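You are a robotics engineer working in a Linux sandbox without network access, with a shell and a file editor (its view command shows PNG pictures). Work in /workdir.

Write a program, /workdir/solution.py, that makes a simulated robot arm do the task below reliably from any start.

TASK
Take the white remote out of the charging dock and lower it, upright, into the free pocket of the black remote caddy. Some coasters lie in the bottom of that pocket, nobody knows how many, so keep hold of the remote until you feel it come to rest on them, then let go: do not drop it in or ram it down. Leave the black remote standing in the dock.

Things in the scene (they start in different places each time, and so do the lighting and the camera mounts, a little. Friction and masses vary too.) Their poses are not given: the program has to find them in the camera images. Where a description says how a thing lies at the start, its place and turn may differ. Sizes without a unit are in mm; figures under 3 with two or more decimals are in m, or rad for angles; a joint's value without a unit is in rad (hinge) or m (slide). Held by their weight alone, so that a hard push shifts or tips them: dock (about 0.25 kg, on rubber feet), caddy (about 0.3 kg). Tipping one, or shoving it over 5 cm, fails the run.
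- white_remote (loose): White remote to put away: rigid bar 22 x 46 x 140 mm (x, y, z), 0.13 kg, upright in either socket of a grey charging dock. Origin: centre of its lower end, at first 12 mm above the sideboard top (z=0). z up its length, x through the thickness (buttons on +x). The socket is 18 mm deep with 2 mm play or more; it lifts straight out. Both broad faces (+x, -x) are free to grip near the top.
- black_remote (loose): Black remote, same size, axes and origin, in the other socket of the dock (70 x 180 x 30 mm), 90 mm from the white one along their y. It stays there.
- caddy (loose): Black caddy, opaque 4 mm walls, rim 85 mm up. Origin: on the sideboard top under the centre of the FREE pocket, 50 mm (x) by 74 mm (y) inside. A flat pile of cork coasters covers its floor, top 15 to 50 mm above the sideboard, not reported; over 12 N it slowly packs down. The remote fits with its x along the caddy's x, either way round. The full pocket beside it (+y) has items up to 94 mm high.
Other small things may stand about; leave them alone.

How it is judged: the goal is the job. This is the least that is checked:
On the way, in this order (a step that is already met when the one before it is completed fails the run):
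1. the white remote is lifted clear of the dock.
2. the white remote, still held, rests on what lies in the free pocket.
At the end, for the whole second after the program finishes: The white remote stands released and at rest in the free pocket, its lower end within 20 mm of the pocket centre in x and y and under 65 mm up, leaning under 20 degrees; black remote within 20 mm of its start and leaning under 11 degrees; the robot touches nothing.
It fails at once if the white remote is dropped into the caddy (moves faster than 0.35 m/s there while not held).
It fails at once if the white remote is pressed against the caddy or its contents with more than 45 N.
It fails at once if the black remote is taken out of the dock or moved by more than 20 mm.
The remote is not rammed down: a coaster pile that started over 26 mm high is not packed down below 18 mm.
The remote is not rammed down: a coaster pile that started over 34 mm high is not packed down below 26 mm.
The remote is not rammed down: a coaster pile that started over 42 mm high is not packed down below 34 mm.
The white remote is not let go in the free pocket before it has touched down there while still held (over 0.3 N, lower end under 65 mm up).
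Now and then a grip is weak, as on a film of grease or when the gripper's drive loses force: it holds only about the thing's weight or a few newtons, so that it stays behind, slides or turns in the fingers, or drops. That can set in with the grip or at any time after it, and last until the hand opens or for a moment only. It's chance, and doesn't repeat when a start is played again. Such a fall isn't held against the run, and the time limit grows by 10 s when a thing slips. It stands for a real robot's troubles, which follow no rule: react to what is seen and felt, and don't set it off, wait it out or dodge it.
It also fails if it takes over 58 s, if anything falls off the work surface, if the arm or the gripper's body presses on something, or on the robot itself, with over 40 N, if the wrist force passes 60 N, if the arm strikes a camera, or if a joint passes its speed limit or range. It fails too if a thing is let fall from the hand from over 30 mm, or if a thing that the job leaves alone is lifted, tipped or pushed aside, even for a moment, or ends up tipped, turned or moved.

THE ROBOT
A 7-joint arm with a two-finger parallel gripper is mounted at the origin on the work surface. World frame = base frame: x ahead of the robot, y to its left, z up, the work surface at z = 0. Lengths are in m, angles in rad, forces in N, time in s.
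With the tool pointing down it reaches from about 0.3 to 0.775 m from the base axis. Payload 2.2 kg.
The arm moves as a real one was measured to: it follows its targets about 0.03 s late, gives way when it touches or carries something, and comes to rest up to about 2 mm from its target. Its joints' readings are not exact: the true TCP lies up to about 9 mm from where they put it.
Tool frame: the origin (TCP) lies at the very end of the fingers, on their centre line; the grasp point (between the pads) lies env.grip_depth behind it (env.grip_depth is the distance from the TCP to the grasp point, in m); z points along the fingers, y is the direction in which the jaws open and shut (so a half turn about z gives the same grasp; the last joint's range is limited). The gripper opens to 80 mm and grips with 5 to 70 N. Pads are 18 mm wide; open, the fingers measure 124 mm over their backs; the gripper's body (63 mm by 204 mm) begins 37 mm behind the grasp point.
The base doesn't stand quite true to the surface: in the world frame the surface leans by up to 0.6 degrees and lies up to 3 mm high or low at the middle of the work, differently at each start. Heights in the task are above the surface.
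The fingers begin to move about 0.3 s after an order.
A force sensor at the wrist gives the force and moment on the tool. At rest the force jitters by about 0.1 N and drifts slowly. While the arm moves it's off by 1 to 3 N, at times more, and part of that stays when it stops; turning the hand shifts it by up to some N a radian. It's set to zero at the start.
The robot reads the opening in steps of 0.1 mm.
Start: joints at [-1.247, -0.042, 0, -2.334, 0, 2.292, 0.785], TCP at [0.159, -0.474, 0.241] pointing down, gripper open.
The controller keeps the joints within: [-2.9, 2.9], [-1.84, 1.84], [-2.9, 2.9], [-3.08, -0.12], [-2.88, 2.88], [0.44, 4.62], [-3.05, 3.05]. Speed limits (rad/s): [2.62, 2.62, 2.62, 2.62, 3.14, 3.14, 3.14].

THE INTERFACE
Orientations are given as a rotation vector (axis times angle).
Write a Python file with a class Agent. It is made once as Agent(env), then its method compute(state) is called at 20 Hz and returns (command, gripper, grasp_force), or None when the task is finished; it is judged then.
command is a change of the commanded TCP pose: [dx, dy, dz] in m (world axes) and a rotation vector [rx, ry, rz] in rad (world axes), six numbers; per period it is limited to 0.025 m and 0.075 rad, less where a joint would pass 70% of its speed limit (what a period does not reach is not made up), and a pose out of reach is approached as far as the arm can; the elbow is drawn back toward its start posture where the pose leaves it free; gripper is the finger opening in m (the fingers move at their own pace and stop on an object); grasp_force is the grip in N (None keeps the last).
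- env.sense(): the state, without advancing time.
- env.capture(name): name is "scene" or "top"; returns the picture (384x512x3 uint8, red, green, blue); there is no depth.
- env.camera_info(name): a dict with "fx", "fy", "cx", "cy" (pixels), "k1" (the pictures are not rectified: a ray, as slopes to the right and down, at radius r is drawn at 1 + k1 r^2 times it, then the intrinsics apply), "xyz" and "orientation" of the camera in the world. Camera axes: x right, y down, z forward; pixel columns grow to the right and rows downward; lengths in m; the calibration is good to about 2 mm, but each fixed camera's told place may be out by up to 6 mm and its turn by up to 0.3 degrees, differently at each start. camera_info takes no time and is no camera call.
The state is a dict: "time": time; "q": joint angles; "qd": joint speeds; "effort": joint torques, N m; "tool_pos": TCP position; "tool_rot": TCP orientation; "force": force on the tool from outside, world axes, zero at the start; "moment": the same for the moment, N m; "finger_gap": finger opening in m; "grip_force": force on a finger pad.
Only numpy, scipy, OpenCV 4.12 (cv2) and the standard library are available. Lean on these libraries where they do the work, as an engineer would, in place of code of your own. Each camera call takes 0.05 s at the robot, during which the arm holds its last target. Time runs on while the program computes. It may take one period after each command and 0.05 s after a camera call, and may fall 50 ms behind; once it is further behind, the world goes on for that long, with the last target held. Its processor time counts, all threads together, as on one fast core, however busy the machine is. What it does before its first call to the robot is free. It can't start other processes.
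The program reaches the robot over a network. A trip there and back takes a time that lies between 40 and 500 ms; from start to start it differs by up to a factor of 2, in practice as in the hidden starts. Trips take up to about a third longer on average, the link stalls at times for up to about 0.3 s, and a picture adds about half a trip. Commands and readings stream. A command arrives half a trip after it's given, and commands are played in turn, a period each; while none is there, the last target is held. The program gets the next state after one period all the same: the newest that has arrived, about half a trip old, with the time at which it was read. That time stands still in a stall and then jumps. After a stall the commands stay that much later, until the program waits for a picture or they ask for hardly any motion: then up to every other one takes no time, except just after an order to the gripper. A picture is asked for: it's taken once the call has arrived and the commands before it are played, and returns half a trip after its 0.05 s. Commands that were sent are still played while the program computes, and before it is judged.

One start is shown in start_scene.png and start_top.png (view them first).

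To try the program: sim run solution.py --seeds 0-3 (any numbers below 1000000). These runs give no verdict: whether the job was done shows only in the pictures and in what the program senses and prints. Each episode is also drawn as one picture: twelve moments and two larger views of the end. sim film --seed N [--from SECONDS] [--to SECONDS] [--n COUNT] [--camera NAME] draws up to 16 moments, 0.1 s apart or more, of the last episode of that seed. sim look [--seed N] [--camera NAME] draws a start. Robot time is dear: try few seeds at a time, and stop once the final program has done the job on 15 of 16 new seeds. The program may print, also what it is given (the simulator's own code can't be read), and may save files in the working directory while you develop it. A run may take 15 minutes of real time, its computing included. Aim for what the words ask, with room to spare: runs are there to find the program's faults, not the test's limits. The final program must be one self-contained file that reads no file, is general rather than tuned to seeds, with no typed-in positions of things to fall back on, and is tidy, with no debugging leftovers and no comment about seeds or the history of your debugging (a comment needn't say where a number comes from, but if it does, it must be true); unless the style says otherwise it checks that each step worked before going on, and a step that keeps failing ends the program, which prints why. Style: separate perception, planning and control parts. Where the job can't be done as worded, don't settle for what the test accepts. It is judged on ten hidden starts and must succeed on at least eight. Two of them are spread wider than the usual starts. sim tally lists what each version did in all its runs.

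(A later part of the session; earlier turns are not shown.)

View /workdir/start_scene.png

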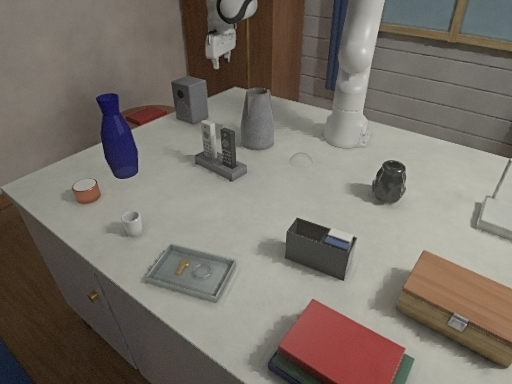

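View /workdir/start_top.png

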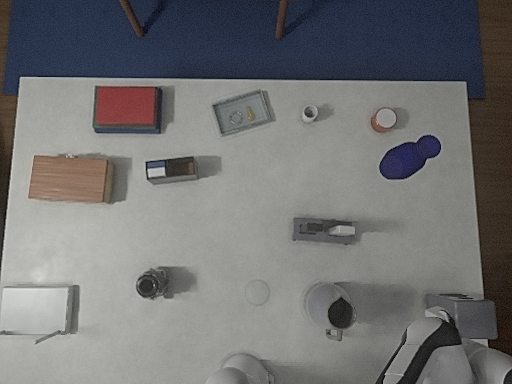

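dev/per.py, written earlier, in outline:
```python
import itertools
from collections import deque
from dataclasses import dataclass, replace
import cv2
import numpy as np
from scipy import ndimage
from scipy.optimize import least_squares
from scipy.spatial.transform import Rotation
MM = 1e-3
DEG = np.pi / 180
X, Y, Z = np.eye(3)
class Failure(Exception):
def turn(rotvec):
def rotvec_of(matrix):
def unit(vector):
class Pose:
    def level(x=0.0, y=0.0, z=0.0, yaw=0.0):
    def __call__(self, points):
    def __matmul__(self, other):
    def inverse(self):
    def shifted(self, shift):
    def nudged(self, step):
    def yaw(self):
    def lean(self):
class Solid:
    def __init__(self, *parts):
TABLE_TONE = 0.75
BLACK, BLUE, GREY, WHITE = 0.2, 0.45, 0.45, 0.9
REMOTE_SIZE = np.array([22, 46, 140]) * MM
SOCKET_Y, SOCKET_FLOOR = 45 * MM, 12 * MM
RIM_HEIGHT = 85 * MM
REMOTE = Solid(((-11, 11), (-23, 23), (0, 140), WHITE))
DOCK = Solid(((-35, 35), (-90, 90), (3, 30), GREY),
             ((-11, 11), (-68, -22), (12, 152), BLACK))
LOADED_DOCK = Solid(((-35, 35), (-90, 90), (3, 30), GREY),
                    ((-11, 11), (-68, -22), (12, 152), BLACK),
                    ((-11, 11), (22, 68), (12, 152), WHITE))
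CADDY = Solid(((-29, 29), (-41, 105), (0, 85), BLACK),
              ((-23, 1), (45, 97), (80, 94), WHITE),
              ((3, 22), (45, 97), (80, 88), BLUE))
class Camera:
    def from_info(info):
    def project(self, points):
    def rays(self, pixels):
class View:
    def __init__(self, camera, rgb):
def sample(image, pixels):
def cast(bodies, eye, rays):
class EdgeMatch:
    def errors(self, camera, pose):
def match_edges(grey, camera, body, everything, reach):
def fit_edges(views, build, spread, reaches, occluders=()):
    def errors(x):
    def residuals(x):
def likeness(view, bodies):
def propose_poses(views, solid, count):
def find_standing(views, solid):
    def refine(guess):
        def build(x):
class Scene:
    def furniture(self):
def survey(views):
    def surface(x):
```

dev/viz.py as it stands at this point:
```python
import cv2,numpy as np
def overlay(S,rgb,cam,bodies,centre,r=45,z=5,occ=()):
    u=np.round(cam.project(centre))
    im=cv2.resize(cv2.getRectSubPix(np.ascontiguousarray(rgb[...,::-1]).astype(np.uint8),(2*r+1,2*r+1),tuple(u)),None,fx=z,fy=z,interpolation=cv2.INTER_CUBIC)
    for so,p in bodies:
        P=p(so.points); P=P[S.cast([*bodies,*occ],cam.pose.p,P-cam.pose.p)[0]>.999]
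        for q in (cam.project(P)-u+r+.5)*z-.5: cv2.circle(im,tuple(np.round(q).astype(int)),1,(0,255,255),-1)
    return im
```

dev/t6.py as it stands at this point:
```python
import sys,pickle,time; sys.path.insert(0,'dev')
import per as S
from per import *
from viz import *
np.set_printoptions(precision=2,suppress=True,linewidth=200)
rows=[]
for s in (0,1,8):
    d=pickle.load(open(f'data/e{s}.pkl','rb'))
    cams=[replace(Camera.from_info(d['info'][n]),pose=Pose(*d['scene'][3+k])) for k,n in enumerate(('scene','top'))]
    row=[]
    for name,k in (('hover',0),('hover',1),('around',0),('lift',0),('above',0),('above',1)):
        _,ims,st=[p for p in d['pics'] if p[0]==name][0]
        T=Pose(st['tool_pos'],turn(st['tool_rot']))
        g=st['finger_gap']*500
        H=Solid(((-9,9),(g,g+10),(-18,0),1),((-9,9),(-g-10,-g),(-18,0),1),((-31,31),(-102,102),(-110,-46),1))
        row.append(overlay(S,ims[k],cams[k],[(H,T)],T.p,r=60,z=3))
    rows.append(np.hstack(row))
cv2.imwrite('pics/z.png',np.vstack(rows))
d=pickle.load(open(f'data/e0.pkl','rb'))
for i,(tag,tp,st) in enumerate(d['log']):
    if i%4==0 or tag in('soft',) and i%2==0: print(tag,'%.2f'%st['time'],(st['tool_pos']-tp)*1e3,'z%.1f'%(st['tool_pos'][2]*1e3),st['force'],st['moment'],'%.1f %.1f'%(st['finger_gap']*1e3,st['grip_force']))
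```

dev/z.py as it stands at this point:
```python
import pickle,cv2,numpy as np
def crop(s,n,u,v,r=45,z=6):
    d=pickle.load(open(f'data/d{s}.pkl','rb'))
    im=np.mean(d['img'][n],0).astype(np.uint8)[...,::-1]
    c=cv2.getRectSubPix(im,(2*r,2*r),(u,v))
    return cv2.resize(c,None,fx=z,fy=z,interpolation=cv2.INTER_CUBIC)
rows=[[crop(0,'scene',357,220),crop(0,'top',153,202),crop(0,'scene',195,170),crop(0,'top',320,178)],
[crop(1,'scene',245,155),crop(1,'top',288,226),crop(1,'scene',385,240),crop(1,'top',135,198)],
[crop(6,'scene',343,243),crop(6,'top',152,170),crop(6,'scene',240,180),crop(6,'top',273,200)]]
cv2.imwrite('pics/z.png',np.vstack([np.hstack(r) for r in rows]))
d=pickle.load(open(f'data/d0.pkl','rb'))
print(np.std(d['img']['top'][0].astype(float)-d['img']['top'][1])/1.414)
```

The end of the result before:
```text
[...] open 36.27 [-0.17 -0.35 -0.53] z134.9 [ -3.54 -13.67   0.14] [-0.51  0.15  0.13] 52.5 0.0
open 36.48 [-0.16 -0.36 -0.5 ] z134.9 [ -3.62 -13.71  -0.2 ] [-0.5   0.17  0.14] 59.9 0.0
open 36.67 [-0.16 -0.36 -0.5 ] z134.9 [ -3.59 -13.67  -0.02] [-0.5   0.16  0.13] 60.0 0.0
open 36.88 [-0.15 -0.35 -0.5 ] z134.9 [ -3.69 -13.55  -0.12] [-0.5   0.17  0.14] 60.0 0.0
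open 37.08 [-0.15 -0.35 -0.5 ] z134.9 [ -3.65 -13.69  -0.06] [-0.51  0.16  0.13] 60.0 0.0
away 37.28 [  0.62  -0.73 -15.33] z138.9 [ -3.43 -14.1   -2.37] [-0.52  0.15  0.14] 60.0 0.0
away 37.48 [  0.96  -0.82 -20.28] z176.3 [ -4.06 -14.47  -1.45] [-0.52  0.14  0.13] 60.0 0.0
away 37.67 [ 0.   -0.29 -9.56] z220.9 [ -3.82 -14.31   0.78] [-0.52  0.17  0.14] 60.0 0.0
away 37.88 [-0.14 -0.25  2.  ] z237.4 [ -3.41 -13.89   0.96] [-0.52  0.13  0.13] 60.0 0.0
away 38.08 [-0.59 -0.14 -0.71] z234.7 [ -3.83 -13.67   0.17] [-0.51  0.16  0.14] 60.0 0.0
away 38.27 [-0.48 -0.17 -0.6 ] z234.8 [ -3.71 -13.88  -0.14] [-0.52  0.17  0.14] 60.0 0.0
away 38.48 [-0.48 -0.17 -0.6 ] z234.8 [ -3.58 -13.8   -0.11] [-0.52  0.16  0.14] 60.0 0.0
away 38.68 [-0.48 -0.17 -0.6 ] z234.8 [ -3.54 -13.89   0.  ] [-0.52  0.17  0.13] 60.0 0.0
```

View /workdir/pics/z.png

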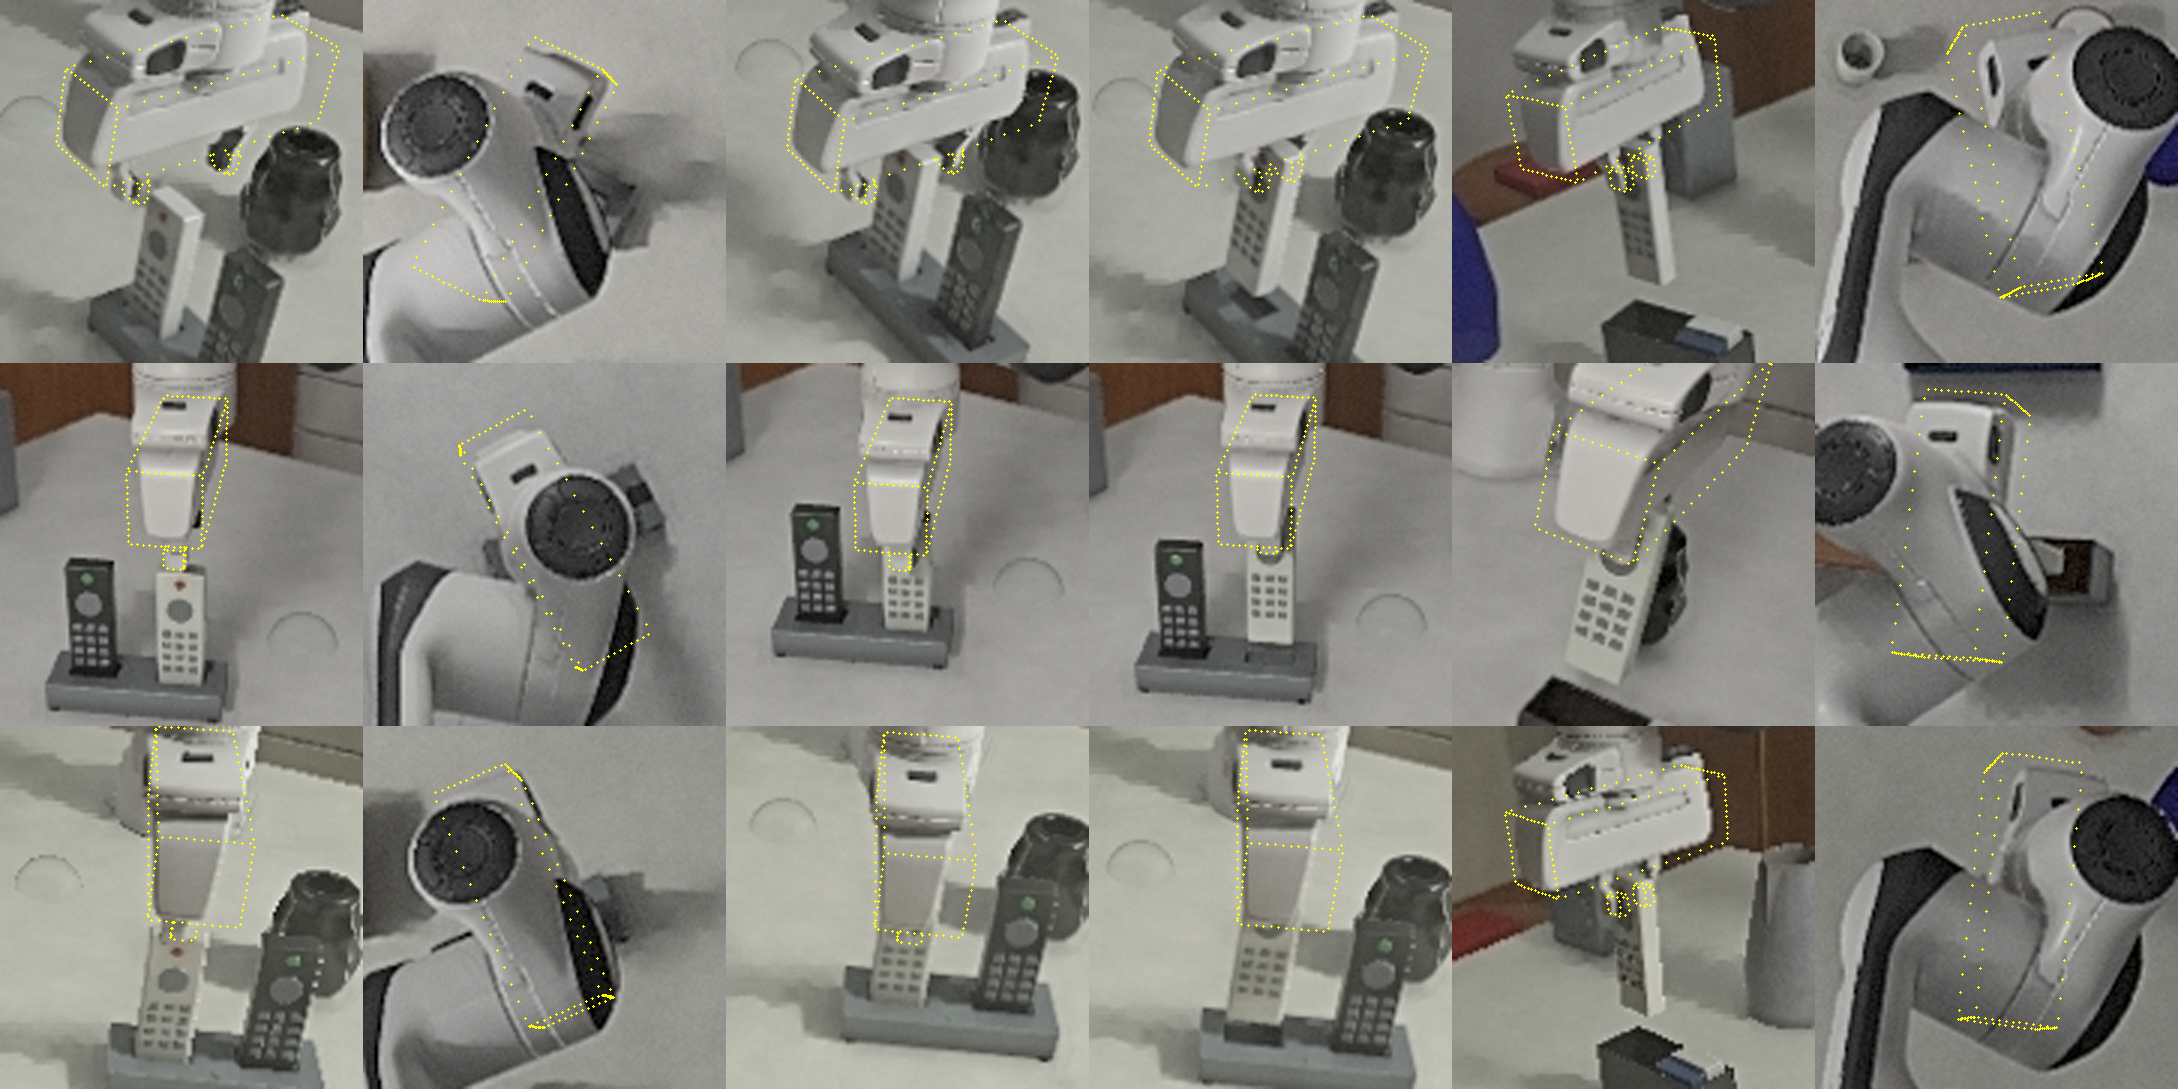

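```bash
cd /workdir; cat > dev/t7.py <<'E'
import sys,pickle,time; sys.path.insert(0,'dev')
import per as S
from per import *
from viz import *
np.set_printoptions(precision=3,suppress=True,linewidth=200)
rows=[]
for s in (0,1,8):
    d=pickle.load(open(f'data/e{s}.pkl','rb'))
    cams=[replace(Camera.from_info(d['info'][n]),pose=Pose(*d['scene'][3+k])) for k,n in enumerate(('scene','top'))]
    last={}
    for tag,tp,st in d['log']: last.setdefault(tag,[]).append(st)
    m=lambda tag,k:np.mean([x[k] for x in last[tag][-6:]],0)
    R=turn(m('down','tool_rot')) if 0 else turn(last['down'][-1]['tool_rot'])
    for tag in('soft','side+','side-','side0','firm','lift','touch','rest'):
        print(s,tag,(m(tag,'force')-m('down','force'))@R,(m(tag,'moment')-m('down','moment'))@R,m(tag,'finger_gap')*1e3,(m(tag,'tool_pos')-m('down','tool_pos'))@R*1e3)
    P={p[0]:p for p in d['pics']}
    T=lambda n:Pose(P[n][2]['tool_pos'],turn(P[n][2]['tool_rot']))
    dock,caddy,rem=[Pose(*x) for x in d['scene'][:3]]
    G=T('firm').inverse()@rem
    V=[View(c,im) for c,im in zip(cams,P['end'][1])]
    _,b,q=fit_edges(V[:1],lambda x:(cams[:1],[(DOCK,dock@Pose.level(x[0],x[1],0,x[2]))]),[.01,.01,.1],(4,2,1.5)); print('dock moved',(dock.inverse()@b[0][1]).p*1e3,(dock.inverse()@b[0][1]).yaw/DEG)
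    rows.append(np.hstack([overlay(S,P[n][1][0],cams[0],[(REMOTE,T(n)@G)],(T(n)@G)(Z*.04),r=45,z=5) for n in('lift','above','rim','rest')]))
cv2.imwrite('pics/z.png',np.vstack(rows))
E
python3 dev/t7.py
```

View /workdir/pics/z.png

```text
0 soft [ 0.061 -0.382 -0.039] [ 0.113  0.019 -0.002] 22.366 [ 0.165 -0.183  0.003]
0 side+ [-0.019 -0.391  0.941] [ 0.15   0.001 -0.014] 22.366 [-0.654  2.065 -0.19 ]
0 side- [ 0.11  -0.416  0.435] [ 0.106  0.069 -0.008] 21.942 [ 0.275 -3.071 -0.023]
0 side0 [ 0.138 -0.108  1.706] [ 0.034  0.041 -0.003] 21.942 [-0.814 -0.834 -0.128]
0 firm [ 0.147 -0.119  1.71 ] [ 0.027  0.049 -0.004] 21.836 [-0.813 -0.836 -0.122]
0 lift [-0.134  0.368  1.446] [-0.006  0.008  0.001] 21.836 [  -0.288    0.104 -148.354]
0 touch [-0.802  3.841 -2.363] [ 0.034 -0.055 -0.02 ] 21.836 [-402.496  295.533  -18.406]
0 rest [-0.993  2.904 -6.579] [ 0.315 -0.069 -0.026] 21.836 [-402.579  295.604  -18.273]
dock moved [ 3.345  1.578 -0.   ] 0.8978044752988115
1 soft [-0.197  0.411  0.553] [-0.094 -0.04   0.003] 22.471999999999994 [ 0.039  0.13  -0.03 ]
1 side+ [0.238 0.026 0.862] [0.005 0.019 0.003] 22.154000000000003 [ 0.426  2.338 -0.191]
1 side- [0.085 1.322 1.206] [-0.312 -0.03  -0.02 ] 22.26 [ 0.006 -2.224 -0.322]
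1 side0 [-0.002 -0.113  0.948] [0.05  0.019 0.007] 22.154000000000003 [ 0.169 -0.851 -0.345]
1 firm [-0.019 -0.199  0.966] [0.019 0.004 0.002] 21.836 [ 0.178 -0.861 -0.31 ]
1 lift [-0.489  0.067  0.634] [ 0.009 -0.011  0.003] 21.836 [  -0.489   -0.795 -146.87 ]
1 touch [ 0.111  2.095 -2.434] [ 0.153  0.051 -0.031] 21.836 [301.261 269.514 -17.744]
1 rest [ 0.097  1.356 -5.976] [ 0.384  0.078 -0.03 ] 21.836 [301.311 269.623 -17.614]
dock moved [-1.695  0.363  0.   ] 1.172679847709212
8 soft [-0.107  0.436  0.158] [-0.054 -0.001 -0.001] 22.26 [-0.015  0.104  0.004]
8 side+ [-0.023 -0.472 -0.139] [ 0.214  0.01  -0.009] 22.048000000000002 [-0.002  2.277 -0.658]
8 side- [0.073 1.28  0.362] [-0.275 -0.005 -0.018] 22.154000000000003 [-0.026 -2.416 -0.546]
8 side0 [0.021 0.361 0.214] [-0.005 -0.002 -0.005] 21.942 [-0.009 -0.348 -0.729]
8 firm [-0.002  0.427  0.25 ] [-0.029 -0.003 -0.004] 21.836 [-0.007 -0.351 -0.723]
8 lift [ 0.234 -0.167  1.101] [-0.008 -0.005 -0.001] 21.836 [  -0.341   -0.261 -145.878]
8 touch [-2.707  0.506 -2.024] [0.149 0.152 0.034] 21.836 [-402.437 -162.497  -24.354]
8 rest [-2.618  0.581 -4.438] [0.13  0.201 0.025] 21.836 [-402.656 -162.322  -24.236]
dock moved [-0.225  0.288 -0.   ] 0.237718205754263
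```

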